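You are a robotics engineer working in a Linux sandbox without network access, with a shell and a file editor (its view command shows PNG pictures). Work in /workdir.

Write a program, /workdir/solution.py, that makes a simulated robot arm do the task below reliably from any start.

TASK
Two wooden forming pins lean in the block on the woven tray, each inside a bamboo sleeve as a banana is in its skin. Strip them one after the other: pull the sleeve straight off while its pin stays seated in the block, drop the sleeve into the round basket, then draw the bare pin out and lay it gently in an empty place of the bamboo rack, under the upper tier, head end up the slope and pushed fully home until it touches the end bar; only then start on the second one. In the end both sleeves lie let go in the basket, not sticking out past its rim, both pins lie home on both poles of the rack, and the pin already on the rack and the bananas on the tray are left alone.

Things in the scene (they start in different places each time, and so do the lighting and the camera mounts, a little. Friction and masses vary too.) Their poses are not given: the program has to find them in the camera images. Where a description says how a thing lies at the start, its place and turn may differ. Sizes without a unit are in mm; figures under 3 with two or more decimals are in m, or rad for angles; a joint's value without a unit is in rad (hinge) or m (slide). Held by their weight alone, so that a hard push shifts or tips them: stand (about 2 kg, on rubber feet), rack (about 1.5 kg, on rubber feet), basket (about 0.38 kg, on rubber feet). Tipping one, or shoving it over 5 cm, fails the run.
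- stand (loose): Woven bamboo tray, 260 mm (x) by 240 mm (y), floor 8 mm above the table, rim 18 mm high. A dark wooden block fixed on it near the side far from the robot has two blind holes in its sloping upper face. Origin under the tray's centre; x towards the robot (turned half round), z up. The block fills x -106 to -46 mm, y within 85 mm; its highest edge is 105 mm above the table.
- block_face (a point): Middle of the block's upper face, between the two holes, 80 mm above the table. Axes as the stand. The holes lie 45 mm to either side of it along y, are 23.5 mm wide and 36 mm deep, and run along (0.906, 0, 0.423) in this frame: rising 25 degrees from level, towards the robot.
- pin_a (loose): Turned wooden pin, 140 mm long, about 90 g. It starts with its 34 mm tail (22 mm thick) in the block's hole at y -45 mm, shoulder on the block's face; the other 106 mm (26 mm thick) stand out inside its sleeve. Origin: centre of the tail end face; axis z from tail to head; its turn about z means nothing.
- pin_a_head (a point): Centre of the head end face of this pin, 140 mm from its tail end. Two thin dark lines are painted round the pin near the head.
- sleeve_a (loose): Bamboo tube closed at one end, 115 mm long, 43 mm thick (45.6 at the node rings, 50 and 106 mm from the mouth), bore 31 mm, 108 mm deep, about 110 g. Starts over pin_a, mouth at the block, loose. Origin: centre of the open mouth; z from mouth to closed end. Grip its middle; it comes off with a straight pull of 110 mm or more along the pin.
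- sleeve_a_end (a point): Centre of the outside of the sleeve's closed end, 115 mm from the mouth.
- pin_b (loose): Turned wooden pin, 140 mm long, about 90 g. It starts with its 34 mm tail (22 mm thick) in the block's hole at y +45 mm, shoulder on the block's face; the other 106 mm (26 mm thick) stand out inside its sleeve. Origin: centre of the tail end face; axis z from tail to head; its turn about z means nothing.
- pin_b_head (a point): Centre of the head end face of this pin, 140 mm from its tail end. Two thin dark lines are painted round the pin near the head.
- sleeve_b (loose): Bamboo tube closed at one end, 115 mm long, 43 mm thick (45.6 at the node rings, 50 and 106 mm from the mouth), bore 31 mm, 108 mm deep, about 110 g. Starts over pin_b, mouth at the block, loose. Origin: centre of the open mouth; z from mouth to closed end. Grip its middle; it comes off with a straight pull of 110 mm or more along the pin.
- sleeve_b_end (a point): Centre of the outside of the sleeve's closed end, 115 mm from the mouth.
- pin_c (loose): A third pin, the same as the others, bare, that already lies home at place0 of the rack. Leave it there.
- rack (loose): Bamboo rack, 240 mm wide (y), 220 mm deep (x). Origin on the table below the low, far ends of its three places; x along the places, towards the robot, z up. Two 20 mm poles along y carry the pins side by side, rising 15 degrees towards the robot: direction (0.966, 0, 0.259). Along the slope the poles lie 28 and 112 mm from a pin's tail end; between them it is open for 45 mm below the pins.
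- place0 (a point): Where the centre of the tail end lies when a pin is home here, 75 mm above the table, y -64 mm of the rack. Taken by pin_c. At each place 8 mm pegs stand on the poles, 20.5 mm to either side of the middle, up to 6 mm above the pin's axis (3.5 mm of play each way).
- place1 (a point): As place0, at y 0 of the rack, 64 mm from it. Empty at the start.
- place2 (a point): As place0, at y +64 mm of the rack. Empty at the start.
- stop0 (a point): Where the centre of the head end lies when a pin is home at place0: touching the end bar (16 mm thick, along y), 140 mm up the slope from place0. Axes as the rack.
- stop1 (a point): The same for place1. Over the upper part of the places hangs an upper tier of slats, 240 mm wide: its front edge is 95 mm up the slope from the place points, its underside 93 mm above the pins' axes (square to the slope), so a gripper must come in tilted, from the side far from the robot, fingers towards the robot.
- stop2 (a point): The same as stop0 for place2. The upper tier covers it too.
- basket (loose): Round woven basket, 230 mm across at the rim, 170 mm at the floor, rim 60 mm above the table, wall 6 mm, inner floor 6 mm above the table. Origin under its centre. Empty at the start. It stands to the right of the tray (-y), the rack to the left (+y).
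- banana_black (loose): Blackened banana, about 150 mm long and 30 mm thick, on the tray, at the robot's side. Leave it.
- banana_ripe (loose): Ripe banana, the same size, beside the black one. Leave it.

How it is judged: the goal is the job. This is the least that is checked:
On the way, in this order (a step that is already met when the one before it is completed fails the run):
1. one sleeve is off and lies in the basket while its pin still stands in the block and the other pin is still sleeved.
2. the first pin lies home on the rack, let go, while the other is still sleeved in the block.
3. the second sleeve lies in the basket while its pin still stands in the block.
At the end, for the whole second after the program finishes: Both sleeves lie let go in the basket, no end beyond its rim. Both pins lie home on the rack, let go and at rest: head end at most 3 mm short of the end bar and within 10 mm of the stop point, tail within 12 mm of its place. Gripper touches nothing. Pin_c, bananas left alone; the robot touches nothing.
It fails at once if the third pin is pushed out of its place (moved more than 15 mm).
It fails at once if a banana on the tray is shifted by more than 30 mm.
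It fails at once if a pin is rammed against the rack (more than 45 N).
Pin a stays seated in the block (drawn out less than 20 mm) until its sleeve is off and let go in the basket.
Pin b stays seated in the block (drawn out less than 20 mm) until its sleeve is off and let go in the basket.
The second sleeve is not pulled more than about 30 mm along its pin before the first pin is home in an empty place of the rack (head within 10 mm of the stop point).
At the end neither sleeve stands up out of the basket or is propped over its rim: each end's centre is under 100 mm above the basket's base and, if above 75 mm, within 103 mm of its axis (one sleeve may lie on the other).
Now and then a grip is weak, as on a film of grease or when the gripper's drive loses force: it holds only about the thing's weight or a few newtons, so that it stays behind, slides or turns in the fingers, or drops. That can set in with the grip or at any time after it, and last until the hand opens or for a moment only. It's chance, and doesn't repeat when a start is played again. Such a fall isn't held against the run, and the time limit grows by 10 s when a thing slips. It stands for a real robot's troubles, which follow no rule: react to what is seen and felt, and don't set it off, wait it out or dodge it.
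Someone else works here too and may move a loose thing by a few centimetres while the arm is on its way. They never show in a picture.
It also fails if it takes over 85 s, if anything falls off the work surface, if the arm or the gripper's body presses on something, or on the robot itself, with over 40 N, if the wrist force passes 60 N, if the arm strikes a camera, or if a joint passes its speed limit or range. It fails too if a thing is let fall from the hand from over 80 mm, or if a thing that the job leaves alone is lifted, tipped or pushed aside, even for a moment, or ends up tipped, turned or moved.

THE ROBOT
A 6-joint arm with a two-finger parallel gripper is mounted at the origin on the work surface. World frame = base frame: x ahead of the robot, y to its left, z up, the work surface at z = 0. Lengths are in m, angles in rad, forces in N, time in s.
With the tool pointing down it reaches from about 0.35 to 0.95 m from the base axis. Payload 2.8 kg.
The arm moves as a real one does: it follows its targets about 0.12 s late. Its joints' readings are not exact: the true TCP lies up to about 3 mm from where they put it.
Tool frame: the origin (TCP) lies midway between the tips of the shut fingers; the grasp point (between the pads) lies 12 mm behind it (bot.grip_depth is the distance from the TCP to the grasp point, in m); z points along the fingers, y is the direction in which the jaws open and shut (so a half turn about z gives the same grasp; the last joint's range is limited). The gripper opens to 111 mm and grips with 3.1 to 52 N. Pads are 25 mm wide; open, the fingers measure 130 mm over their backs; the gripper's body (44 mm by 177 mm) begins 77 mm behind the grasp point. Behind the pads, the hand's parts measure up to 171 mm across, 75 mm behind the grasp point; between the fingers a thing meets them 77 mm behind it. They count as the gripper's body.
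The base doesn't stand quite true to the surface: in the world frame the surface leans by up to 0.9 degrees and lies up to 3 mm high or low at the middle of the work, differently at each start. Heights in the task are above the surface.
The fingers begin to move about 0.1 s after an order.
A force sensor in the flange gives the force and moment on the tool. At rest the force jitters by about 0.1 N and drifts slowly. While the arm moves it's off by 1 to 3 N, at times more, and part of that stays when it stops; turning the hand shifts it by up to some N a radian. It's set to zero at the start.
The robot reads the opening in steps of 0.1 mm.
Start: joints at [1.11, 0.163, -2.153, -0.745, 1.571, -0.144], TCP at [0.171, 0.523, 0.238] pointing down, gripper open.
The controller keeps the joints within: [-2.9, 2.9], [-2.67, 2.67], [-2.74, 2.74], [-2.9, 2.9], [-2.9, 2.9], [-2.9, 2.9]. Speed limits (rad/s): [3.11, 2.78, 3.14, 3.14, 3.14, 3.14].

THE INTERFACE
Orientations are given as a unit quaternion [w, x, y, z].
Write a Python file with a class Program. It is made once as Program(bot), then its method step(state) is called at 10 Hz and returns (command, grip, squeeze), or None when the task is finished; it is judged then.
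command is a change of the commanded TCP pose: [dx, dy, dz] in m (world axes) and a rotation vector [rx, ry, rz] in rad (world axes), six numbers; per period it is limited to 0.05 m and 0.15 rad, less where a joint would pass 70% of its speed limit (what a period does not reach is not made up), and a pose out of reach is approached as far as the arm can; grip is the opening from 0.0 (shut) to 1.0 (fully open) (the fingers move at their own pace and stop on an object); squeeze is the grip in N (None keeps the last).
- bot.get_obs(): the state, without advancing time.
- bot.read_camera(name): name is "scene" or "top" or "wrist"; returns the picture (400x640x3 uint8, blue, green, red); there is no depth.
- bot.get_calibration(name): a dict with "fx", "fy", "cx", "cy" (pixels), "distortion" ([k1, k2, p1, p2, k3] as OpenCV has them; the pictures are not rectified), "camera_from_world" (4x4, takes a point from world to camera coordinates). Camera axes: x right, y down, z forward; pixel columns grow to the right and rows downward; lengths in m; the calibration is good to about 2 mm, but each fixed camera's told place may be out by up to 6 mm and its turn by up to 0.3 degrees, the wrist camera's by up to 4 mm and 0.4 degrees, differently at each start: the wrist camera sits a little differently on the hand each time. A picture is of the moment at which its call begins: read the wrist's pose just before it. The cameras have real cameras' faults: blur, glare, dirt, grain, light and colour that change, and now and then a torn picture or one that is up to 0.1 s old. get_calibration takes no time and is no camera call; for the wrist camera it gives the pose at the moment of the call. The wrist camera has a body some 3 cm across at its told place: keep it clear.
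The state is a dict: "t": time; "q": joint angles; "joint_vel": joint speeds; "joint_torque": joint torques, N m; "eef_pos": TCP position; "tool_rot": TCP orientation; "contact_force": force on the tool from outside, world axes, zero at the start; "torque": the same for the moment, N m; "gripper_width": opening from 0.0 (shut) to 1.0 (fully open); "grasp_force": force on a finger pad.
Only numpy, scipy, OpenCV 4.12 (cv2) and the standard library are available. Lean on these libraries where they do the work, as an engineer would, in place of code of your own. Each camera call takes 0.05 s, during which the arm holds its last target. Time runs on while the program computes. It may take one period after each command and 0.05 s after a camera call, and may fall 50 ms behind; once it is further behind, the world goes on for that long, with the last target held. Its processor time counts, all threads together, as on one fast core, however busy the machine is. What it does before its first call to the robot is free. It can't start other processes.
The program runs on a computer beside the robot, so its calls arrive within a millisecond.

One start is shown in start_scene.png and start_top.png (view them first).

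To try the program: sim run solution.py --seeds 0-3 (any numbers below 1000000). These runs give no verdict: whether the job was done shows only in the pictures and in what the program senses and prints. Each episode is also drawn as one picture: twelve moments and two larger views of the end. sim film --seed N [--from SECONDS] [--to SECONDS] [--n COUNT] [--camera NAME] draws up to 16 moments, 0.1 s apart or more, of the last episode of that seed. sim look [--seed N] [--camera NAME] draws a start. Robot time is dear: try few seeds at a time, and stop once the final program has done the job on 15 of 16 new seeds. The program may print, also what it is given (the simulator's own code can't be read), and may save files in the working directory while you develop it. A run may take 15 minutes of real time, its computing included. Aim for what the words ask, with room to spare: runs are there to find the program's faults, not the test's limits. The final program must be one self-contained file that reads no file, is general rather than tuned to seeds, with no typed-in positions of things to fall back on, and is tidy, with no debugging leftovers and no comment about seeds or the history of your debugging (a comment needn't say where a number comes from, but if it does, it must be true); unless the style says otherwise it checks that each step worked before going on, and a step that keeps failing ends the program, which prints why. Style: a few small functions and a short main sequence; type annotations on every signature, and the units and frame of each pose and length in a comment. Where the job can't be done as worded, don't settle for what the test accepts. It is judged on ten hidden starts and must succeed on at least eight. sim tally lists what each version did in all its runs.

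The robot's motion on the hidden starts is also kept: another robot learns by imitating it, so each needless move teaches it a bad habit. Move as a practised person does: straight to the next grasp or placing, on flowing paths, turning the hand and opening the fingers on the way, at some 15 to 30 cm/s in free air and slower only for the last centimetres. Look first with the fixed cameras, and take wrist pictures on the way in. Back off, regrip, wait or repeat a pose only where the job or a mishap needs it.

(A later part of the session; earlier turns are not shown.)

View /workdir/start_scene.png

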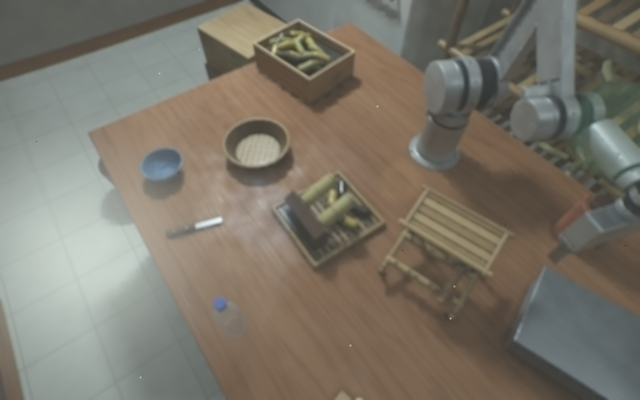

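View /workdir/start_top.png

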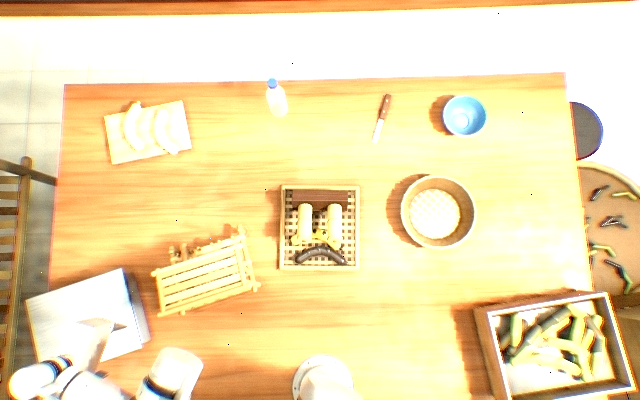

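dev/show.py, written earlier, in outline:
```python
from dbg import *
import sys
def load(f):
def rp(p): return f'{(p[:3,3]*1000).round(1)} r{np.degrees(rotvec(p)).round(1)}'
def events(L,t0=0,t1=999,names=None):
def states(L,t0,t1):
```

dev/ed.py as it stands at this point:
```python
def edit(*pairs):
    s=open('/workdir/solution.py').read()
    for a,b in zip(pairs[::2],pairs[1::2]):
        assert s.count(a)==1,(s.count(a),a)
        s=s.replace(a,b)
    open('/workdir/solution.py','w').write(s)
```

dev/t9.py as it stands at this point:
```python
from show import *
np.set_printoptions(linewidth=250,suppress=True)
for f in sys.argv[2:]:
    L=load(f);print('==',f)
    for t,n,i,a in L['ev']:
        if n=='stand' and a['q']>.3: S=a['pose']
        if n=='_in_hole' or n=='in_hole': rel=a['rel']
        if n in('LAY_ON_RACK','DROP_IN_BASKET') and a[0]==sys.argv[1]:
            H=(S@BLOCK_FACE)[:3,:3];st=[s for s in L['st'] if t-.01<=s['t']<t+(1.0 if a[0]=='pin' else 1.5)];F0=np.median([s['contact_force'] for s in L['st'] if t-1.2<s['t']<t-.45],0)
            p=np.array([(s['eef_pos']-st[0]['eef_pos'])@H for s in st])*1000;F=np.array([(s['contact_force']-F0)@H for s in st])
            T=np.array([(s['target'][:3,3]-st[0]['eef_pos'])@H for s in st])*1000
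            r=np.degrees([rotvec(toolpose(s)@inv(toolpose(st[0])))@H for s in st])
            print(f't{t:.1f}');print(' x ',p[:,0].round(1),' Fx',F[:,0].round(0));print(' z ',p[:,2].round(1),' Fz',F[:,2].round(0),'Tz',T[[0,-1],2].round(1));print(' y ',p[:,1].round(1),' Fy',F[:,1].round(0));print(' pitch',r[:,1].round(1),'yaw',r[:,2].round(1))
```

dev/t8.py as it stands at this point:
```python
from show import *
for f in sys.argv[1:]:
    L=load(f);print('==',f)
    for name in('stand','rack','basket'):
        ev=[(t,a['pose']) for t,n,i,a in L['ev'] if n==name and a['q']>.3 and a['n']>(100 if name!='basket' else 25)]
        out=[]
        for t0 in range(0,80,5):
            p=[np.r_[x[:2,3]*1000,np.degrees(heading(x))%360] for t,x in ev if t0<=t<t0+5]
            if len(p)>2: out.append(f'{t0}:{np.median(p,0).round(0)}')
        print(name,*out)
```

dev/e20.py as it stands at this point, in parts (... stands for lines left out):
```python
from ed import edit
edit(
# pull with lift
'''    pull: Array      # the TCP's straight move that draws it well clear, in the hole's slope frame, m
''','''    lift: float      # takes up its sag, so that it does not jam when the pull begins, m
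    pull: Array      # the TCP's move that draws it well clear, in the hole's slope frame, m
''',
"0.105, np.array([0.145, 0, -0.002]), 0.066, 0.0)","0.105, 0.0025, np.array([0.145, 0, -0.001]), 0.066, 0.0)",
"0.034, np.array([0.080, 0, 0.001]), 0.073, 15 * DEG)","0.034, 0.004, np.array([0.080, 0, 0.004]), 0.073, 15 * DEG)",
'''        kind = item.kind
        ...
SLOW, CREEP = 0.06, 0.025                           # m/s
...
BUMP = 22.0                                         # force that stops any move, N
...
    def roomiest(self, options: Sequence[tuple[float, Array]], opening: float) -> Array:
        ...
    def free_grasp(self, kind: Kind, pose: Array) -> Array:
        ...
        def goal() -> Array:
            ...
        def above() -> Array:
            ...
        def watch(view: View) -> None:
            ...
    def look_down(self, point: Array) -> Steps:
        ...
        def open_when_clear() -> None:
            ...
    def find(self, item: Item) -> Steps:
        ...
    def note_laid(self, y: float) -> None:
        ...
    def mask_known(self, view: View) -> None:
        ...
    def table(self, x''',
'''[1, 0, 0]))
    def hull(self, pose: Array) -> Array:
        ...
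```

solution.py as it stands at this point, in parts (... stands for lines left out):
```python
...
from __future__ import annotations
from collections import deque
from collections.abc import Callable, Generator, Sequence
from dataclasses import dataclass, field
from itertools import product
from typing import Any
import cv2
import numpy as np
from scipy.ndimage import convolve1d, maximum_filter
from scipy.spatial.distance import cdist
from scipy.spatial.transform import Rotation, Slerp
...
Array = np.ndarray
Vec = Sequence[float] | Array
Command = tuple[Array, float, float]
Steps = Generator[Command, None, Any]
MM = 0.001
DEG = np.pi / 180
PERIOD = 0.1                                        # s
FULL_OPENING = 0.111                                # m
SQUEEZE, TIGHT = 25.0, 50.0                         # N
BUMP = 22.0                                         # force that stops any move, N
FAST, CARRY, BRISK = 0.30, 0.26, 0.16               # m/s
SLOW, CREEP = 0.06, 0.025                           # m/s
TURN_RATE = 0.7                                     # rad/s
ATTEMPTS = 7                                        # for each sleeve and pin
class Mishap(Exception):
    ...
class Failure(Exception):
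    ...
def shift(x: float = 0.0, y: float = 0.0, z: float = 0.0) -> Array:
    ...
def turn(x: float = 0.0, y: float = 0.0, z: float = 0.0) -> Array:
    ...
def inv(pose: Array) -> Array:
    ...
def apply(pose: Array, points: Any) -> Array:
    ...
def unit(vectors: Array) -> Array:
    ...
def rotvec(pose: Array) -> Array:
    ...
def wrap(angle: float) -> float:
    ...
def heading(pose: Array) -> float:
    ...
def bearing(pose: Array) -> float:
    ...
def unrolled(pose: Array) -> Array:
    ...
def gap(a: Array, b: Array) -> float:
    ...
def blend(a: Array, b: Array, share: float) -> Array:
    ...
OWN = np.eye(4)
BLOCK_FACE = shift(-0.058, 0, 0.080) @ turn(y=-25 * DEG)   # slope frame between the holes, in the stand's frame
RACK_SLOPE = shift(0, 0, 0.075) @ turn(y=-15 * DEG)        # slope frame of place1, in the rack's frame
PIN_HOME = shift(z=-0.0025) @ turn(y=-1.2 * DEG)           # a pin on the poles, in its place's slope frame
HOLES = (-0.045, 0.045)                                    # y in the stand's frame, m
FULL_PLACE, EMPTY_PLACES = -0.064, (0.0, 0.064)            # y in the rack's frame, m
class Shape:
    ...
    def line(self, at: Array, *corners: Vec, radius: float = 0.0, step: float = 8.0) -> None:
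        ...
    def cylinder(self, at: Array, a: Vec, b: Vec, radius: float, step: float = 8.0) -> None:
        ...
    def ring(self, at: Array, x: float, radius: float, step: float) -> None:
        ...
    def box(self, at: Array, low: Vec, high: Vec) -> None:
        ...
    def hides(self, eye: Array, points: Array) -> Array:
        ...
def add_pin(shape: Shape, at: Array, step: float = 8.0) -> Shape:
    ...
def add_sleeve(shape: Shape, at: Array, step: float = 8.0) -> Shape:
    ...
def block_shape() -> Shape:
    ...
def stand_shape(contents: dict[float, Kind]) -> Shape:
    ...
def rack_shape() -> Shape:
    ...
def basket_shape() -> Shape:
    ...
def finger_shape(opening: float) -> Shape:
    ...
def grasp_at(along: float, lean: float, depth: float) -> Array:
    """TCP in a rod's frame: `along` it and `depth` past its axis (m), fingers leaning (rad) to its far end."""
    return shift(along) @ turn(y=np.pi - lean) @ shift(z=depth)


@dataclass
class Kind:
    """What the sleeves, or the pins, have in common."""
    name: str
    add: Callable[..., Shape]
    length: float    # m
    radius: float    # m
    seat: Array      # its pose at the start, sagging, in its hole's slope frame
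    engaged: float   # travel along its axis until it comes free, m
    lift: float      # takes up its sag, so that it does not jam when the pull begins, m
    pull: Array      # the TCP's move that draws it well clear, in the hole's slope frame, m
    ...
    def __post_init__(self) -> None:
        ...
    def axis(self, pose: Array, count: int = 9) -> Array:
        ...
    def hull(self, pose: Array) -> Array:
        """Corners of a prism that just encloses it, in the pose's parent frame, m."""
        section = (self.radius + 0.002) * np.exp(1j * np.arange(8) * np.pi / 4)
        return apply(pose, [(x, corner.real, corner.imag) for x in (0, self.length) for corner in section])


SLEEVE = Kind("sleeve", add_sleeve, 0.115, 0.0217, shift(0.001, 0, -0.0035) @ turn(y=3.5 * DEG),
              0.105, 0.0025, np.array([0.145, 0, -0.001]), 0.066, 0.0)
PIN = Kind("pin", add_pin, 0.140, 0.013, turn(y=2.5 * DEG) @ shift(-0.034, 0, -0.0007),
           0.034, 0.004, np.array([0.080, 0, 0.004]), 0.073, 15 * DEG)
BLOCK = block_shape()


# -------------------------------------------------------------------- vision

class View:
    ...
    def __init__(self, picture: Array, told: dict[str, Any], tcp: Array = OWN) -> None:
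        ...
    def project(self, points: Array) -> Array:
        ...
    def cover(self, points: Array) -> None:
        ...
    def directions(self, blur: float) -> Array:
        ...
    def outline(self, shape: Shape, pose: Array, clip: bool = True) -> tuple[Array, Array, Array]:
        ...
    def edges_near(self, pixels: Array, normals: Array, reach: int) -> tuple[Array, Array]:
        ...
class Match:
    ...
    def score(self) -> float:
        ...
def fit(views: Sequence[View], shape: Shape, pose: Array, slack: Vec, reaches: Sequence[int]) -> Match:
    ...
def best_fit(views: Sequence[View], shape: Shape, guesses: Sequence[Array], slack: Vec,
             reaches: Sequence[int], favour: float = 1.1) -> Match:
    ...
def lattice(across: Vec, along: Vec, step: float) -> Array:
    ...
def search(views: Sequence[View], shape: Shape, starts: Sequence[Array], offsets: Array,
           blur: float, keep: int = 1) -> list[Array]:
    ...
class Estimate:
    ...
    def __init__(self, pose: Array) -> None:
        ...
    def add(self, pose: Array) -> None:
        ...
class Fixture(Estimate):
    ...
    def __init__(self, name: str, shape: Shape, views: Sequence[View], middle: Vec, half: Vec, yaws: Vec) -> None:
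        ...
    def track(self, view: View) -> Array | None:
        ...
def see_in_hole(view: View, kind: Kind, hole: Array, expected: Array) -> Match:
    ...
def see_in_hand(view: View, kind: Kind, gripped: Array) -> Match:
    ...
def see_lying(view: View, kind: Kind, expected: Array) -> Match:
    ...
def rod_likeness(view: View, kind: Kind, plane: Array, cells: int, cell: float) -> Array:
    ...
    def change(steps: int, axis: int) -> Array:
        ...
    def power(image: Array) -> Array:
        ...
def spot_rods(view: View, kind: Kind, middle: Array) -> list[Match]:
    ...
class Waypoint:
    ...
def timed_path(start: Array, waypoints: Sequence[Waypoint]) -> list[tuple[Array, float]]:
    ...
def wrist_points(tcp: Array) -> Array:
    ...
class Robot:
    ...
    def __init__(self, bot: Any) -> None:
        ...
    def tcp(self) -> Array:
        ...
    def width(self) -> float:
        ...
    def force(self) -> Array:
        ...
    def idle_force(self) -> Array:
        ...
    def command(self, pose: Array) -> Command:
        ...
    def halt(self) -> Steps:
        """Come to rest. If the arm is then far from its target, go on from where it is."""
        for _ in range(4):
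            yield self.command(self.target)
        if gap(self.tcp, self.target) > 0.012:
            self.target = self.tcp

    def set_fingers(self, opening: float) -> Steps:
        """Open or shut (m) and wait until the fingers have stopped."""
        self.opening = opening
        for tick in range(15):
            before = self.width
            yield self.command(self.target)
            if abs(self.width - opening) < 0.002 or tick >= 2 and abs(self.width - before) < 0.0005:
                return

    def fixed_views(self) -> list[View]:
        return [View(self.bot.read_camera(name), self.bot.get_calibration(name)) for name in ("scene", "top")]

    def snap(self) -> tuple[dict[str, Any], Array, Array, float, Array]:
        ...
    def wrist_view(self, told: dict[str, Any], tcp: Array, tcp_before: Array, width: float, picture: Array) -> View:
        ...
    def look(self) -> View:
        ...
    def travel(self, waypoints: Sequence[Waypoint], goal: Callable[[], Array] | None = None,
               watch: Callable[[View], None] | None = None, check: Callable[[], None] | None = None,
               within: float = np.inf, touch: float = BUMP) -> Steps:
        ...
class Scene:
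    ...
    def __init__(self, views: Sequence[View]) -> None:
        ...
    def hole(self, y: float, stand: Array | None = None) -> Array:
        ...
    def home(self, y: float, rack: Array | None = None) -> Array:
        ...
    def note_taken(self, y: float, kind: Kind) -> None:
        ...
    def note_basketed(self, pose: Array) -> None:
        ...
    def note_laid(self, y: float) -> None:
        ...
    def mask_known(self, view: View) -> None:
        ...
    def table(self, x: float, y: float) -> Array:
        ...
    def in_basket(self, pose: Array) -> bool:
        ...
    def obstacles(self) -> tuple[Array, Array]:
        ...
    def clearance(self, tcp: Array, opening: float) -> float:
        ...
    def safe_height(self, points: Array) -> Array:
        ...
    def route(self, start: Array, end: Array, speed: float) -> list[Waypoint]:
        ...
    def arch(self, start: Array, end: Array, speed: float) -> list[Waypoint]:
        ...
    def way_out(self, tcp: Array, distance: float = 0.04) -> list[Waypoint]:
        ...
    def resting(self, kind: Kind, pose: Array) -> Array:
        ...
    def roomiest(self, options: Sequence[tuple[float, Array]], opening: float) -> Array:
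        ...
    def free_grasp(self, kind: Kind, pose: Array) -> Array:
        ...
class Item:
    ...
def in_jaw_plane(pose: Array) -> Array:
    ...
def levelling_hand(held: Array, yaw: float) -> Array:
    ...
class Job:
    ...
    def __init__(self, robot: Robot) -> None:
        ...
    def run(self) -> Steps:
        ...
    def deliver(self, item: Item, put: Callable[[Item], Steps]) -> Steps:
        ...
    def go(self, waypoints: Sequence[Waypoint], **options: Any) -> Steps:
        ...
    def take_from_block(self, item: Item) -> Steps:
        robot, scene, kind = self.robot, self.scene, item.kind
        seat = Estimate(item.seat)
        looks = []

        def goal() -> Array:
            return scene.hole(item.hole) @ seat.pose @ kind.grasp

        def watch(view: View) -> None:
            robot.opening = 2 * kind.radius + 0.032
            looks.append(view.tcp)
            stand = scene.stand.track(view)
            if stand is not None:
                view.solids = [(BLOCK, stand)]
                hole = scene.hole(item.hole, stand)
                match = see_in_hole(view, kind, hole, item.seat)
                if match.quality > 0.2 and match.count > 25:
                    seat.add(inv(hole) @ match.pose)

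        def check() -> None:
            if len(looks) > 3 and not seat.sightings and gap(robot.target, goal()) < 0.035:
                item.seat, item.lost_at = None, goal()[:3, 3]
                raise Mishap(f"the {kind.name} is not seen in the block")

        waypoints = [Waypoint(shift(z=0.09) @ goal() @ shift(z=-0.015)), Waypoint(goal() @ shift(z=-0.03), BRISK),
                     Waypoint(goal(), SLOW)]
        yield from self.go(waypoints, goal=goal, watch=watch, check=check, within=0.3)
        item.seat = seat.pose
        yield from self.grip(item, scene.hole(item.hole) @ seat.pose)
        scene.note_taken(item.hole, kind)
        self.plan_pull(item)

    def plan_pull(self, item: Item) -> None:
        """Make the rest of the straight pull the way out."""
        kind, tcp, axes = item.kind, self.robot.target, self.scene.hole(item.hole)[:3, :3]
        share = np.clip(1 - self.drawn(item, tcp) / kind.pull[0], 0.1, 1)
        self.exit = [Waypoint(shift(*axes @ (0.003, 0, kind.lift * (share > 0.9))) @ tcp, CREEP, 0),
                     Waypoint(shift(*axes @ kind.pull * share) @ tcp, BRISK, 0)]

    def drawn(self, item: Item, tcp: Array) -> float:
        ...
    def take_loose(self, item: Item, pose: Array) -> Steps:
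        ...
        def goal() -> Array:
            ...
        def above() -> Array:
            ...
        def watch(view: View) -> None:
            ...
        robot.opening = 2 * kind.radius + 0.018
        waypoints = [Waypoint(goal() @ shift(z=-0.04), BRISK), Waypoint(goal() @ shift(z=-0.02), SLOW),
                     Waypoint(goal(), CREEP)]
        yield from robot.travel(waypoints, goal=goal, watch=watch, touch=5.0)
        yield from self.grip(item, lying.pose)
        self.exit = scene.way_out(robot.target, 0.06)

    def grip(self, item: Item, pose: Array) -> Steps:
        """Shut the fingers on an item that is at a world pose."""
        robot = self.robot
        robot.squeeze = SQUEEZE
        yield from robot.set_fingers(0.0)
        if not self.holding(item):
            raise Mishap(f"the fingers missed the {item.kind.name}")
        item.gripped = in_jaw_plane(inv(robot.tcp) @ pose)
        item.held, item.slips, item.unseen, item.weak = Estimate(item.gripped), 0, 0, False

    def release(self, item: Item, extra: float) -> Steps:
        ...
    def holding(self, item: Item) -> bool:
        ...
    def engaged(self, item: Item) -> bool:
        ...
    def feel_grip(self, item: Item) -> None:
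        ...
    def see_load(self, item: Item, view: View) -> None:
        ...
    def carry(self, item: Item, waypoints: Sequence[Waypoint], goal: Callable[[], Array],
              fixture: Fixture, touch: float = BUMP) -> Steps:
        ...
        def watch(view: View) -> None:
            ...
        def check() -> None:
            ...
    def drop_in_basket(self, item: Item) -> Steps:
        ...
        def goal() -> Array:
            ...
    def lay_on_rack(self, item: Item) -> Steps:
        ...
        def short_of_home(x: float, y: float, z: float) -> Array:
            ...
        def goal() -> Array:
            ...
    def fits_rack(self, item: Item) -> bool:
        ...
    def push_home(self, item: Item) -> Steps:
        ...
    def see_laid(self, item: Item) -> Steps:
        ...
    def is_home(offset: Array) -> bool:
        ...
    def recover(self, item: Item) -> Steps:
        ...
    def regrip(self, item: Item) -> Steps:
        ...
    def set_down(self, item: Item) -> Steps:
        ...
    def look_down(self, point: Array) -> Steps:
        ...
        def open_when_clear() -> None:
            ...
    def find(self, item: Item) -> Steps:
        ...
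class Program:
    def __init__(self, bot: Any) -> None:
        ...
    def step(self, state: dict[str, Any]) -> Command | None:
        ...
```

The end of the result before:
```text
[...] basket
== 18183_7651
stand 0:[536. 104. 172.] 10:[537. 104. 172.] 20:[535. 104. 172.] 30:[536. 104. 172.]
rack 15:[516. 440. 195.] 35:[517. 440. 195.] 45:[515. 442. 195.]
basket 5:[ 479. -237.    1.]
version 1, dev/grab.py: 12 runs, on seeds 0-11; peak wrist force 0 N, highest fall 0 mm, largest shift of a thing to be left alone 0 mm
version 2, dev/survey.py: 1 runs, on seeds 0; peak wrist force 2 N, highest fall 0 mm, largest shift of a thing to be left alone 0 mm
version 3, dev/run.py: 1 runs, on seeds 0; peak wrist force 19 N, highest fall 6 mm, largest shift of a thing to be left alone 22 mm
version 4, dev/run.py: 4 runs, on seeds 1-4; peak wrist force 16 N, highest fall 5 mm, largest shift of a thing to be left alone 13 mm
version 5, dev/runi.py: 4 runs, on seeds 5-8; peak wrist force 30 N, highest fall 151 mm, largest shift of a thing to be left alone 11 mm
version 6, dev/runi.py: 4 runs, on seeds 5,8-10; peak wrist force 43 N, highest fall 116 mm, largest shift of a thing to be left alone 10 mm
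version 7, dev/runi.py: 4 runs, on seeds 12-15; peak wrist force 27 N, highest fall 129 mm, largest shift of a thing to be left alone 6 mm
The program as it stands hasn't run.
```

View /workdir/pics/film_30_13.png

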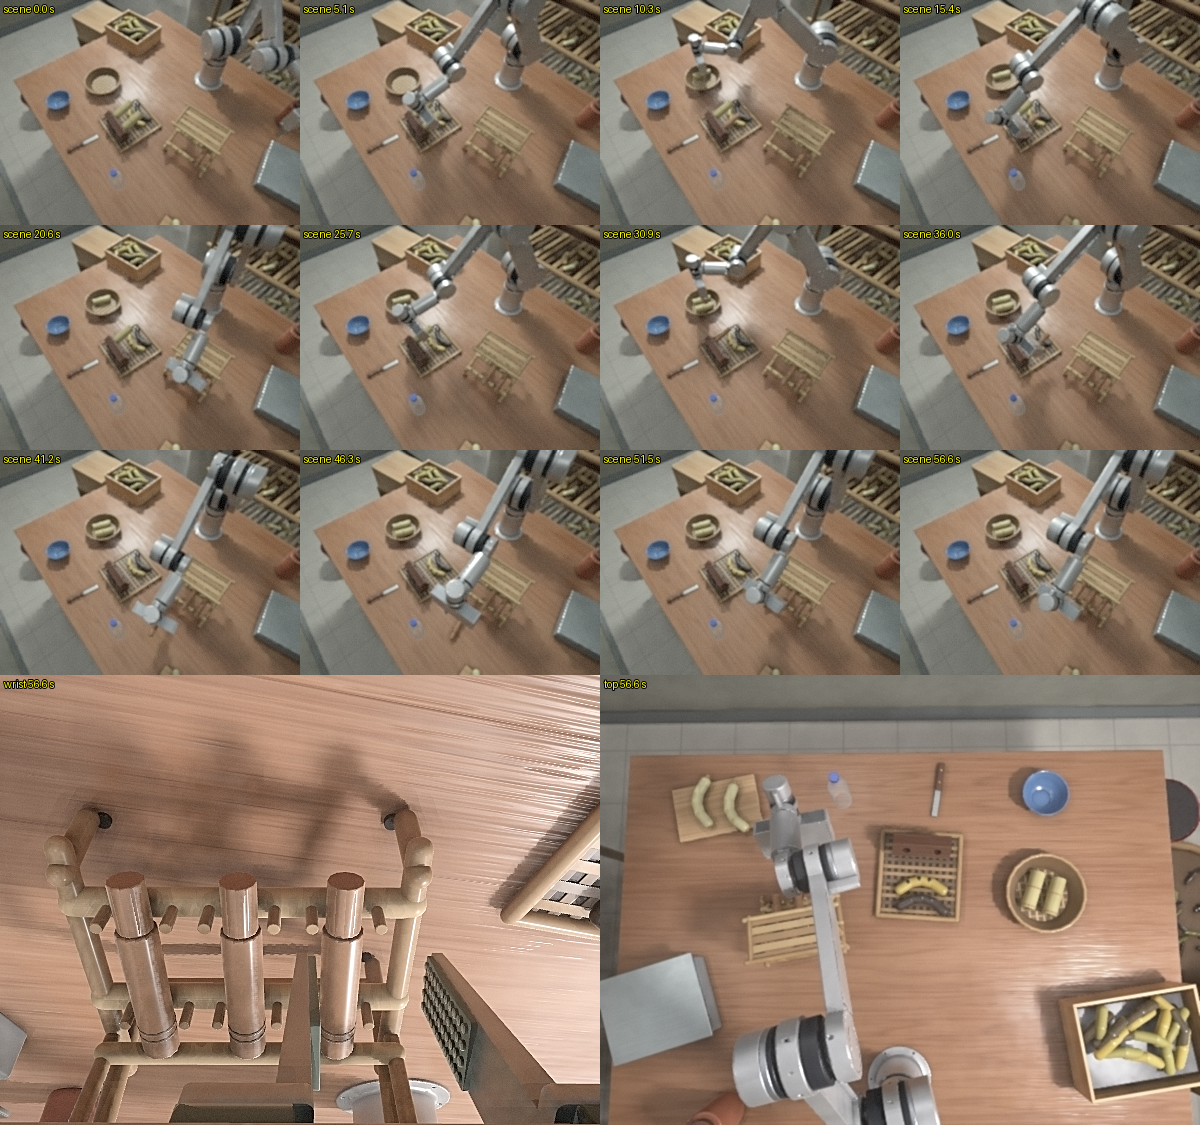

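```bash
cd /workdir/dev && cat > t10.py <<'E'
from show import *
np.set_printoptions(linewidth=250,suppress=True)
for f,t0 in(('18183_7648',15.6),('18183_7650',15.1),('18183_7650',34.2)):
    L=load(f);st=[s for s in L['st'] if t0-1.6<s['t']<t0+1.0];q0=[s for s in st if s['t']>t0-.06][0]['q'];print(f)
    for s in st: print(f"{s['t']:.2f}",((s['q']-q0)*1000).round(1)[:4],s['joint_torque'][:4].round(1),((s['target'][:3,3]-s['eef_pos'])*1000).round(1),s['contact_force'].round(0),round(s['gripper_width']*111))
E
python3 t10.py; python3 show.py e 18183_7650 31 34.5
```

```text
18183_7648
14.10 [ -4.9 -18.4  80.   99.9] [ 18.  -25.2   4.8  -8. ] [ -4.3   0.5 -16.5] [1. 3. 1.] 58
14.20 [ -4.7 -11.1  67.   76.1] [ 16.9 -20.7   2.4  -7.4] [ -7.2   0.6 -14.3] [1. 2. 1.] 58
14.35 [-3.2 -6.4 44.4 47.7] [ 15.1 -21.    3.3  -7.7] [-6.2  0.  -9.4] [0. 2. 1.] 58
14.45 [-2.6 -6.3 29.5 29.6] [ 16.1 -18.3   4.   -7.2] [-6.4 -0.  -8.6] [0. 2. 1.] 58
14.60 [-1.2 -6.3 11.9 11.9] [ 15.3 -16.    4.   -7.4] [-3.6 -0.4 -5.7] [0. 2. 1.] 58
14.70 [-0.5 -6.2  3.9  2.7] [15.  -9.3  6.  -6.8] [-2.7 -0.6 -4.4] [0. 2. 1.] 58
14.85 [-0.1 -3.3  0.2  0.1] [ 15.2 -16.4   4.9  -7.1] [-0.6 -0.7 -1.9] [0. 2. 1.] 58
14.95 [-0.1 -1.6  0.  -0. ] [ 15.3 -15.5   6.7  -6.4] [-0.2 -0.7 -0.9] [-0.  2.  1.] 58
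15.05 [-0.  -0.4  0.  -0. ] [ 15.3 -16.9  10.3  -4.9] [ 0.1 -0.7 -0.2] [-0.  2.  1.] 58
15.15 [-0.  0.  0. -0.] [ 15.3 -16.5  12.3  -3.9] [ 0.2 -0.7  0. ] [0. 2. 1.] 50
15.25 [-0. -0.  0. -0.] [ 15.3 -17.1  14.2  -3.1] [ 0.2 -0.5  0. ] [-0.  1.  1.] 39
15.35 [-0.  0.  0.  0.] [ 15.3 -17.6  16.1  -2.3] [ 0.2 -0.4  0. ] [-1. -2.  2.] 26
15.45 [-0.  0.  0. -0.] [ 15.4 -18.   18.   -1.4] [ 0.2 -0.3  0. ] [-1.  1.  2.] 25
15.55 [0. 0. 0. 0.] [ 15.4 -18.4  19.9  -0.7] [ 0.1 -0.3  0.4] [-1.  1.  2.] 25
15.70 [ 0. -0. -0.  0.] [ 15.4 -21.   22.8   0.8] [-0.1 -0.3  1.3] [-1.  1.  2.] 25
15.80 [-0.  -0.   0.1  0.4] [ 15.6 -28.5  24.7   1.6] [-2.3 -0.1  3.4] [2. 1. 1.] 25
15.95 [-0.  -0.   0.1  2.2] [ 16.9 -59.2  20.4   2.8] [-7.3  0.5  7.1] [4. 2. 1.] 25
16.05 [ 0.1 -2.4 -0.4  4.7] [ 18.4 -91.   -0.3   1. ] [-16.2   1.4  11.1] [ 1.  1. -2.] 25
16.20 [  2.2 -22.4 -19.4   5.8] [ 16.6 -85.4   0.9  -0.5] [-21.9   1.9  11.9] [ 2.  1. -4.] 25
16.30 [  4.3 -45.  -45.7   5.8] [ 16.4 -91.3   1.7  -4.2] [-26.    2.9  14.7] [ 1.  3. -4.] 25
16.45 [  8.1 -87.  -87.7   3.2] [ 16.3 -69.9  -1.4  -7. ] [-23.3   2.8  15.1] [ 1.  3. -1.] 25
16.55 [  10.8 -114.9 -119.1   -0.5] [ 16.7 -84.3   5.3  -5.2] [-20.    3.5  24.4] [ 0.  2. -1.] 25
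18183_7650
13.53 [  0.  -30.6  90.7 106.6] [ 14.7 -11.1   5.4  -7.3] [ -3.1   0.  -25.9] [-1.  1.  1.] 58
13.68 [  0.  -11.5  74.4  77.3] [ 14.8 -30.9   5.6  -7.9] [ -4.1  -0.2 -16. ] [-0.  1.  0.] 58
13.78 [-0.  -5.4 62.1 57.3] [ 14.9 -25.5   4.2  -7.2] [ -6.8  -0.2 -13.7] [-1.  2.  0.] 58
13.93 [ 0.  -1.9 41.7 34.8] [ 15.3 -26.4   4.   -7.6] [-6.2 -0.4 -9.3] [-1.  1.  1.] 58
14.03 [ 0.  -1.9 27.  19.9] [ 15.4 -28.8   5.9  -7. ] [-5.9 -0.4 -7.9] [-0.  1. -0.] 58
14.18 [ 0.  -1.9 11.3  7.1] [ 15.5 -29.9   5.1  -7.3] [-3.3 -0.4 -4.6] [-1.  2.  0.] 58
14.28 [ 0.  -1.9  4.   0.5] [ 15.9 -25.4   7.5  -6.8] [-2.3 -0.4 -3. ] [-1.  1. -0.] 58
14.43 [ 0.  -2.   1.4 -0. ] [ 16.5 -16.1   6.4  -6.7] [-1.7 -0.5 -2.2] [ 0.  1. -0.] 58
14.53 [ 0.  -1.3  1.4 -0. ] [ 16.6 -19.1   5.6  -5.8] [-1.5 -0.6 -1.8] [-0.  1. -0.] 58
14.63 [ 0.  -0.3  1.4 -0. ] [ 16.7 -21.4   4.3  -5. ] [-1.3 -0.6 -1.2] [-0.  1. -0.] 58
14.73 [ 0.  -0.   1.4 -0. ] [ 16.9 -20.6   3.5  -4.4] [-1.2 -0.5 -1. ] [-0.  1.  0.] 50
14.83 [0.  0.  0.6 0. ] [ 17.1 -20.3   6.2  -3.8] [-0.8 -0.4 -0.7] [-0.  1.  0.] 39
14.93 [ 0.  0. -0.  0.] [ 17.3 -20.1   6.   -3.2] [-0.5 -0.3 -0.6] [-2. -2.  2.] 26
15.03 [0. 0. 0. 0.] [ 17.4 -20.    6.   -2.6] [-0.5 -0.3 -0.6] [-1.  1.  1.] 25
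15.13 [0. 0. 0. 0.] [ 17.6 -19.9   6.   -2. ] [-0.6 -0.3 -0.2] [-1.  1.  1.] 25
15.28 [ 0. -0.  0.  0.] [ 17.9 -21.5   5.9  -1. ] [-0.8 -0.3  0.7] [-1.  1.  1.] 25
15.38 [ 0.  0.  0. -0.] [ 18.1 -27.8   6.1   0.3] [-3.1 -0.2  2.8] [-1.  1.  1.] 25
15.53 [-0.  -0.  -0.5 -0.2] [ 18.3 -57.5   2.1   2.5] [-8.4 -0.   6.6] [4. 1. 2.] 25
15.63 [-0.  -2.3 -5.7 -0.5] [ 18.1 -87.6  -6.2   1.9] [-15.9   0.2  12.1] [13. -0.  4.] 25
15.78 [ -0.  -19.7 -28.9  -0.3] [ 17.6 -84.1  -3.1  -1.8] [-20.2   0.2  15. ] [4. 1. 3.] 25
15.88 [ -0.  -40.  -58.1  -1.4] [ 16.9 -94.   -2.4  -5.8] [-24.    0.3  19.2] [3. 0. 2.] 25
16.03 [  -0.   -81.5 -108.8  -11.4] [ 16.1 -80.1  -0.8  -6.9] [-21.    0.6  20.6] [-1.  1. -0.] 25
18183_7650
32.73 [  0.8 -19.1  85.7  99. ] [ 15.2 -26.7   6.2  -8.1] [ -2.5   0.4 -20. ] [-1.  2. -1.] 58
32.83 [  0.9 -10.   74.   76. ] [ 15.  -22.    4.5  -7.2] [ -5.3   0.2 -17.1] [-1.  1. -0.] 58
32.98 [ 0.9 -1.4 55.4 51. ] [ 14.1 -28.8   4.4  -7.7] [ -5.7  -0.2 -10.5] [-0.  1. -0.] 58
33.08 [ 0.9 -0.7 41.3 34.6] [ 11.7 -23.    5.2  -7.1] [-6.6 -0.4 -9.7] [-0.  1.  0.] 58
33.23 [ 0.9 -0.7 23.7 19.2] [  8.1 -23.6   4.6  -7.4] [-4.8 -0.9 -6.6] [-0.  2.  0.] 58
33.33 [ 0.9 -0.7 13.5  9.4] [  5.  -22.9   6.3  -7. ] [-3.9 -1.2 -4.8] [-1.  1. -0.] 58
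33.48 [ 0.9 -0.7  4.5  3.3] [  1.  -20.8   5.9  -7.1] [-1.7 -1.6 -2.5] [-1.  1.  0.] 58
33.58 [ 0.9 -0.7  1.7  1. ] [ -1.9 -19.2   6.1  -7. ] [-1.1 -1.7 -1.6] [-1.  0. -0.] 58
33.68 [ 0.9 -0.7  0.2  0.2] [ -4.7 -17.7   6.2  -7. ] [-0.5 -1.8 -1.2] [-1.  1.  0.] 58
33.78 [ 0.9 -0.7 -0.1 -0. ] [ -7.5 -16.5   5.8  -7. ] [-0.5 -1.8 -1.1] [-1.  1.  0.] 50
33.88 [ 0.9 -0.7 -0.1 -0. ] [-10.2 -15.2   5.8  -7. ] [-0.5 -1.8 -1.1] [-1.  1.  0.] 39
33.98 [ 0.8 -0.7 -0.  -0. ] [-13.  -13.8   5.8  -7. ] [-0.5 -1.7 -1.1] [-3. -4.  5.] 27
34.08 [ 0.3 -0.6 -0.  -0. ] [-12.5 -14.2   5.8  -7. ] [-0.5 -1.4 -1.1] [-2. -2.  4.] 26
34.18 [0. 0. 0. 0.] [-13.6 -17.    5.8  -7. ] [-0.4 -1.2 -0.3] [-3. -0.  9.] 26
34.33 [-0.   0.1  0.  -0. ] [-13.9 -17.7   5.7  -6.8] [-0.6 -1.2  0.6] [-3. -0. 10.] 26
34.43 [-0.1  0.1  0.  -0. ] [-14.  -23.4   5.5  -6.2] [-2.9 -1.1  2.7] [-3. -0. 10.] 26
34.58 [-0.   0.  -0.3 -0.2] [-14.8 -48.2   0.5  -5.6] [-8.3 -1.   6.4] [ 1. -1.  9.] 26
34.68 [-0.5 -1.4 -5.4 -5.3] [-13.4 -84.3  -7.6  -1.5] [-17.1  -0.5  12.2] [15. -2.  6.] 26
34.83 [ -1.7 -17.  -29.1  -6.6] [-14.3 -86.4  -3.5  -5.4] [-21.4  -0.7  16.3] [ 6. -1.  3.] 26
34.93 [ -3.2 -37.2 -58.2 -12.7] [-13.9 -94.   -3.   -5.1] [-26.6  -0.2  19.9] [ 4. -1.  2.] 26
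35.08 [  -5.7  -79.1 -109.   -21. ] [-14.6 -78.8  -1.   -7.1] [-22.    3.5  17.4] [-0.  0. -1.] 25
35.18 [  -6.6 -108.5 -147.4  -29.3] [ -8.3 -78.2   5.1  -7.2] [-15.7  12.1  18.7] [ 0.  1. -1.] 25
31.48 stand #95 q0.43 n150 [610.4   1.5   1.5] yaw 179.1 tilt [-0.2 -0.1]
31.48 in_hole #95 q0.34 n62 [ 0.7  0.2 -0.2] r[-0.  -0.3 -0. ]
31.73 stand #96 q0.39 n220 [610.3   2.3  -0.3] yaw 178.6 tilt [-0.5  0.2]
31.73 in_hole #96 q0.32 n97 [ 0.2 -0.5  0.1] r[0.  0.4 0.2]
31.98 stand #97 q0.33 n214 [610.    2.4   0.3] yaw 178.9 tilt [-0.5  0.1]
31.98 in_hole #97 q0.35 n84 [-0.8  0.   0.1] r[ 0.  -0.   0.2]
32.23 stand #98 q0.44 n177 [611.3   2.3   1.9] yaw 178.6 tilt [-0.7  0.1]
32.23 in_hole #98 q0.43 n86 [-1.2  0.3  0. ] r[-0.  0. -0.]
32.48 stand #99 q0.53 n174 [611.3   2.2   1.4] yaw 178.5 tilt [-0.6  0.2]
32.48 in_hole #99 q0.50 n84 [-0.8  0.3  0.1] r[-0.   0.  -0.1]
32.73 stand #100 q0.50 n206 [611.4   1.9   1.7] yaw 178.4 tilt [-0.5  0.2]
32.73 in_hole #100 q0.53 n82 [-1.4  0.3  0.3] r[-0.  -0.  -0.3]
32.98 stand #101 q0.45 n193 [611.5   1.8   2.1] yaw 178.4 tilt [-0.5  0.3]
32.98 in_hole #101 q0.56 n72 [-1.2  0.3  0.5] r[-0.  -0.3 -0.3]
33.23 stand #102 q0.42 n163 [611.5   1.9   2.2] yaw 178.3 tilt [-0.4  0.2]
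33.23 in_hole #102 q0.63 n49 [-1.8  0.2  0.4] r[-0.  -0.4 -0.4]
33.48 stand #103 q0.39 n139 [611.4   1.9   1.9] yaw 178.2 tilt [-0.5  0.2]
33.48 in_hole #103 q0.67 n33 [-1.1  0.   0.5] r[-0.  -0.5 -0.3]
33.58 GRIP pin
34.18 LAY_ON_RACK pin
34.33 in_hand #104 q0.76 n5 [-2.2 -0.2  3.1] r[0.  0.2 0. ]
```

```bash
cd /workdir/dev && cat > e21.py <<'E'
from ed import edit
edit(
'''    lift: float      # takes up its sag, so that it does not jam when the pull begins, m
    pull: Array      # the TCP's move that''','''    pull: Array      # the TCP's straight move that''',
"0.105, 0.0025, np.array([0.145, 0, -0.001]), 0.066, 0.0)","0.105, np.array([0.145, 0, -0.001]), 0.066, 0.0)",
"0.034, 0.004, np.array([0.080, 0, 0.004])","0.034, np.array([0.080, 0, 0.005])",
'''        kind, tcp, axes = item.kind, self.robot.target, self.scene.hole(item.hole)[:3, :3]
        share = np.clip(1 - self.drawn(item, tcp) / kind.pull[0], 0.1, 1)
        self.exit = [Waypoint(shift(*axes @ (0.003, 0, kind.lift * (share > 0.9))) @ tcp, CREEP, 0),
                     Waypoint(shift(*axes @ kind.pull * share) @ tcp, BRISK, 0)]
''','''        robot, kind = self.robot, item.kind
        share = np.clip(1 - self.drawn(item, robot.tcp) / kind.pull[0], 0.1, 1)
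        end = shift(*self.scene.hole(item.hole)[:3, :3] @ kind.pull * share) @ robot.tcp
        self.exit = [Waypoint(blend(robot.target, end, 0.06), SLOW, 0), Waypoint(end, BRISK, 0)]
''',
'''    def set_fingers(self, opening: float) -> Steps:
        """Open or shut (m) and wait until the fingers have stopped."""
        self.opening = opening
        for tick in range(15):
            before = self.width
            yield self.command(self.target)
''','''    def set_fingers(self, opening: float, preload: Vec = (0, 0, 0)) -> Steps:
        """Open or shut (m) and wait until the fingers have stopped, while the target eases by `preload` (world, m)."""
        self.opening, start = opening, self.target
        for tick in range(15):
            before = self.width
            yield self.command(shift(*np.multiply(preload, min((tick + 1) / 5, 1))) @ start)
''',
'''    def grip(self, item: Item, pose: Array) -> Steps:''','''    def grip(self, item: Item, pose: Array, preload: Vec = (0, 0, 0)) -> Steps:''',
"robot.set_fingers(0.0)","robot.set_fingers(0.0, preload)",
'''        item.seat = seat.pose
        yield from self.grip(item, scene.hole(item.hole) @ seat.pose)
''','''        item.seat, hole = seat.pose, scene.hole(item.hole)
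        # Taking up the shoulder joint's friction beforehand keeps the pull from dipping and jamming.
        yield from self.grip(item, hole @ seat.pose, preload=0.005 * hole[:3, 2])
''')
E
python3 e21.py && cd .. && cat solution.py dev/wrap.py > dev/run.py && sim run dev/run.py --seeds 14-17 | tee /tmp/o.txt; cd dev; ids=$(grep -o 'log .*' /tmp/o.txt | cut -d' ' -f2); python3 t9.py pin $ids | grep -v pitch; python3 t9.py sleeve $ids| grep -v pitch; python3 t8.py $ids; sim tally | tail -2
```

```text
seed 14: ran (41.93 s, 0.42 s of it while the program computed)
  peaks (forces smoothed over 0.04 s; joint_speed as a share of its limit): {'wrist_N': 7.91, 'joint_speed': 0.41}
  printed:
    log 18474_10188
    t 40.6 weak [] laid [[-0.5, 0.1, 0.3], [-0.2, -1.4, 0.3]]
seed 15: ran (42.32 s, 0.42 s of it while the program computed)
  peaks (forces smoothed over 0.04 s; joint_speed as a share of its limit): {'wrist_N': 9.25, 'joint_speed': 0.51}
  printed:
    log 18475_10191
    33.2 s: the grip on the pin is weak
    t 41.0 weak [33.4] laid [[-0.6, -0.5, -0.0], [0.1, -0.6, 0.3]]
seed 16: stopped at 28.73 s: the force at the wrist passed 60 N (28.73 s, 1.02 s of it while the program computed)
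  peaks (forces smoothed over 0.04 s; joint_speed as a share of its limit): {'wrist_N': 62.37, 'joint_speed': 0.33}; upsets: ['basket was moved 20 mm at 8.3 s']
  printed:
    log 18474_10192
seed 17: ran (40.99 s, 0.69 s of it while the program computed)
  peaks (forces smoothed over 0.04 s; joint_speed as a share of its limit): {'wrist_N': 10.73, 'joint_speed': 0.44}
  printed:
    log 18474_10198
    t 39.7 weak [] laid [[-0.5, 0.2, -0.6], [-0.3, -0.8, -0.4]]
seed 14 drawn, picture: /workdir/pics/film_34_14.png
seed 15 drawn, picture: /workdir/pics/film_34_15.png
seed 16 drawn, picture: /workdir/pics/film_34_16.png
seed 17 drawn, picture: /workdir/pics/film_34_17.png
4 run
== 18474_10188
t15.2
 x  [ 0.   0.   0.   4.  11.9 25.9 37.9 55.9]  Fx [ 0.  1.  1. -3. -2. -2. -0. -0.]
 z  [0.  0.5 0.7 2.9 2.3 5.2 4.4 9.5]  Fz [-5. -5. -6. -4. -3. -5. -2. -1.] Tz [ 2.6 23.1]
 y  [ 0.   0.   0.   0.  -0.1 -0.2 -0.4 -0.6]  Fy [ 1.  2.  1.  2.  1.  1. -0.  0.]
t33.8
 x  [ 0.   0.   0.2  4.4 12.2 26.  38.  54.9]  Fx [ 1.  1. -0. -2. -1. -2. -2. -1.]
 z  [0.  0.6 2.2 4.9 3.3 5.4 4.2 8. ]  Fz [-5. -6. -7. -4. -0. -1. -1.  0.] Tz [ 1.7 10.8]
 y  [ 0.   0.   0.1  0.3  0.1  0.2 -0.1 -1.5]  Fy [ 2.  2.  2.  0. -0.  0.  1.  1.]
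== 18475_10191
t14.9
 x  [ 0.   0.1  0.1  3.1 11.7 26.3 38.5 56. ]  Fx [-1. -0. -1. -5. -2. -4. -1. -1.]
 z  [0.  0.4 1.  4.9 3.8 5.7 4.7 9.4]  Fz [-4. -4. -6. -5.  0. -5. -2. -1.] Tz [ 3.  23.8]
 y  [ 0.  -0.  -0.   0.1  0.9  0.3  0.2 -0.6]  Fy [ 1.  1.  1.  1.  0.  0.  0. -1.]
t33.2
 x  [ 0.  -0.5 -0.6 -0.6 -0.6 -0.5 -0.5 -0.5]  Fx [-0.  0.  1.  1.  1.  0.  0.  0.]
 z  [0.  1.  1.2 1.3 1.4 2.9 3.1 3.1]  Fz [-1. -1. -1. -1. -1. -2. -1. -1.] Tz [2.6 2.6]
 y  [ 0.  -0.1 -0.1 -0.1 -0.1 -0.1 -0.2 -0.1]  Fy [-0. -0. -0.  0.  0.  1.  1.  1.]
t34.7
 x  [ 0.   0.   0.2  3.9 12.4 27.2 39.  55.3]  Fx [ 2.  1.  0. -3. -1. -4. -2. -1.]
 z  [0.  0.  1.1 3.3 1.4 3.2 2.7 7.3]  Fz [ 0.  0. -5. -3. -2. -3. -1. -0.] Tz [-0.4 12.9]
 y  [ 0.  -0.  -0.   0.1  0.6  0.9  1.  -1.4]  Fy [ 2.  2.  1. -0. -1. -4. -1. -0.]
== 18474_10192
t15.2
 x  [ 0.   0.   0.1  2.7 11.2 26.  38.1 54.7]  Fx [ 0.  1.  0. -6. -3. -5. -2. -2.]
 z  [ 0.   0.4  1.2  5.6  4.5  6.2  5.3 10.3]  Fz [-4. -5. -7. -6. -1. -3. -2. -1.] Tz [ 3.1 24.4]
 y  [ 0.   0.   0.1  0.1 -0.5 -0.9 -1.7 -2.3]  Fy [-0. -0.  2.  2.  2.  5.  1. -1.]
== 18474_10198
t15.0
 x  [ 0.   0.1  0.2  3.9 12.6 26.4 38.5 56.2]  Fx [-1. -1. -0. -5. -1. -5. -1. -1.]
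 z  [0.  0.4 0.9 4.2 3.1 5.6 4.6 9.5]  Fz [-4. -5. -7. -6. -1. -5. -1. -1.] Tz [ 2.8 23.7]
 y  [ 0.   0.1  0.7  1.2  0.6  0.5  0.  -0.3]  Fy [ 1. -1. -2. -0.  0.  1. -0.  0.]
t33.3
 x  [ 0.   0.1  0.2  4.1 12.5 26.4 38.4 55.1]  Fx [-1. -0. -2. -4. -1. -5. -1. -1.]
 z  [0.  0.4 1.2 4.8 3.6 5.9 4.8 8.6]  Fz [-4. -5. -7. -7. -2. -5. -0. -1.] Tz [ 3.1 12.9]
 y  [ 0.   0.   0.1  0.5 -0.1  0.2 -0.3 -1.9]  Fy [-0.  0.  1. -0. -0.  1.  0.  0.]
== 18474_10188
t5.4
 x  [  0.   -0.1   0.1   1.8   8.9  21.6  32.8  50.4  63.5  82.2  95.1 112.9]  Fx [ 1.  1. -1. -3. -2. -1. -1. -1. -1. -3. -2. -1.]
 z  [0.  1.6 3.9 7.7 4.8 5.  3.4 4.8 2.7 3.8 1.8 3.7]  Fz [-3. -3. -5. -4. -3. -1. -2. -1. -3. -1. -1. -1.] Tz [4.  8.1]
 y  [ 0.  -0.   0.   0.  -0.1 -0.3 -0.5 -0.8 -1.  -1.3 -1.5 -1.6]  Fy [ 1.  1.  0.  1. -1.  0.  0.  0.  0. -0. -1.  0.]
t25.2
 x  [  0.   -0.2   0.1   2.    9.2  22.1  33.1  50.7  63.7  82.4  95.3 113.1]  Fx [-0. -0. -1. -2. -1. -0. -1. -1. -0. -2. -1. -1.]
 z  [0.  1.  3.1 7.1 4.1 4.  2.7 4.2 2.2 3.4 1.4 3.4]  Fz [-1. -2. -3. -4. -3. -2. -2. -2. -2. -1. -2. -0.] Tz [3.7 7.8]
 y  [ 0.   0.1  0.2  0.2 -0.9 -2.5 -3.2 -2.8 -2.3 -1.9 -1.5 -0.7]  Fy [-0. -0.  0.  0.  1.  0. -0.  0.  0.  0.  0. -1.]
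== 18475_10191
t5.2
 x  [  0.   -0.1   0.2   1.6   8.2  21.2  32.9  50.8  63.5  81.4  94.4 113.1]  Fx [-1. -1. -1. -2. -2. -1. -2. -1. -1. -1. -1. -1.]
 z  [0.  2.2 3.9 7.4 5.2 4.8 2.9 4.1 2.5 4.3 2.4 3.2]  Fz [ 1. -1. -1. -4. -4. -2. -2. -1. -1. -1. -1. -1.] Tz [4.  6.9]
 y  [ 0.  -0.3 -0.4 -1.2 -0.7 -0.2  0.  -0.4 -0.3 -0.9 -0.7 -0.6]  Fy [ 0. -0.  0. -0. -1.  0.  0. -0.  0.  0. -0. -1.]
t24.7
 x  [  0.   -0.2   0.1   1.6   8.3  21.   32.3  49.6  63.   81.7  94.9 113.1]  Fx [-1. -1. -2. -2. -2. -1. -1. -1. -2. -1. -1. -1.]
 z  [0.  2.3 4.  7.1 5.  5.  3.5 5.2 3.  3.9 1.8 2.9]  Fz [-3. -2. -3. -4. -3. -3. -2. -1. -3. -1. -2. -1.] Tz [3.7 0.2]
 y  [ 0.  -0.2 -0.3 -0.5 -0.3 -0.2 -0.  -0.   0.3 -0.1  0.1  0.1]  Fy [ 0.  0.  1.  0. -0.  0. -1.  0. -0.  0.  0. -0.]
== 18474_10192
t6.0
 x  [  0.   -0.1  -0.    1.    7.5  20.2  31.7  49.5  62.8  81.4  94.7 112.9]  Fx [ 1.  2.  1. -2. -2. -1. -1. -2. -1. -2. -1. -1.]
 z  [0.  2.3 3.9 7.7 5.8 5.8 4.2 5.1 3.1 4.1 1.9 3. ]  Fz [-3. -4. -5. -6. -3. -4. -3. -2. -2. -2. -3. -1.] Tz [ 3.9 -2.1]
 y  [ 0.   0.1  0.2  0.3 -0.3 -1.1 -2.  -2.8 -2.2 -1.9 -1.7 -1.1]  Fy [-0. -0.  0.  1.  0.  1.  0.  0.  0.  0.  0.  0.]
t25.3
 x  [  0.   -0.2   0.1   1.5   8.1  20.9  32.3  49.4  62.8  81.5  94.8 113.1]  Fx [-0.  0. -1. -2. -1. -2. -2. -2. -2. -1. -1. -1.]
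 z  [0.  2.4 3.9 7.2 5.  5.  3.4 5.3 3.1 4.  1.9 3. ]  Fz [-2. -1. -4. -4. -4. -2. -4. -2. -2. -2. -2. -1.] Tz [ 3.7 -2.5]
 y  [0.  0.3 0.4 0.7 0.4 0.3 0.2 0.5 0.2 0.3 0.  0.6]  Fy [ 0.  0. -0.  0. -0.  0. -0.  0.  0.  0. -1. -1.]
== 18474_10198
t5.8
 x  [  0.   -0.1   0.1   1.6   8.5  21.8  33.1  50.6  63.5  81.9  94.4 112. ]  Fx [-1. -1. -1. -2. -2. -2. -2. -1. -2. -2. -1. -1.]
 z  [0.  2.4 4.1 7.4 4.8 4.2 2.5 4.1 2.3 3.6 2.3 4.3]  Fz [-1. -0. -3. -3. -2. -1. -1. -1. -2. -2. -2.  0.] Tz [ 4.  -1.7]
 y  [ 0.   0.2  0.3  0.3 -0.6 -0.8 -1.  -0.5 -0.6 -0.2 -0.1  0.8]  Fy [-1. -0. -0.  1. -0.  1. -0.  1.  0.  0.  0. -0.]
t25.0
 x  [  0.   -0.    0.3   2.2   9.1  22.3  33.3  50.9  63.9  82.6  95.4 113.5]  Fx [-1. -1. -2. -2. -2. -1. -1. -2. -2. -2. -1. -0.]
 z  [0.  1.9 3.9 7.2 4.5 4.1 2.8 4.3 2.4 3.5 1.7 3.1]  Fz [-1. -1. -2. -3. -2. -2. -3. -1. -1. -1. -1. -1.] Tz [ 3.9 -1.4]
 y  [0.  0.3 0.7 1.8 1.  0.4 0.2 0.5 0.2 0.4 0.2 0.9]  Fy [-0. -1. -1. -1. -1. -0. -1.  0. -1. -0. -1. -2.]
== 18474_10188
stand 0:[612.   2. 178.] 10:[612.   2. 178.] 20:[612.   2. 178.] 30:[612.   2. 178.]
rack 15:[575. 374. 192.] 35:[575. 375. 192.]
basket
== 18475_10191
stand 0:[536. 104. 172.] 10:[536. 104. 172.] 20:[535. 104. 172.] 30:[536. 104. 172.]
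rack 15:[516. 440. 195.] 35:[516. 440. 195.]
basket 5:[ 479. -236.  359.]
== 18474_10192
stand 0:[517. -46. 177.] 10:[517. -45. 178.] 20:[517. -45. 177.]
rack 15:[505. 304. 202.]
basket
== 18474_10198
stand 0:[ 565. -128.  178.] 10:[ 566. -127.  178.] 20:[ 566. -128.  178.] 30:[ 566. -127.  178.]
rack 15:[521. 243. 199.] 35:[520. 242. 199.]
basket 5:[ 450. -419.  180.] 25:[ 449. -420.  359.]
version 8, dev/run.py: 4 runs, on seeds 14-17; peak wrist force 62 N, highest fall 5 mm, largest shift of a thing to be left alone 3 mm
The program as it stands hasn't run.
```

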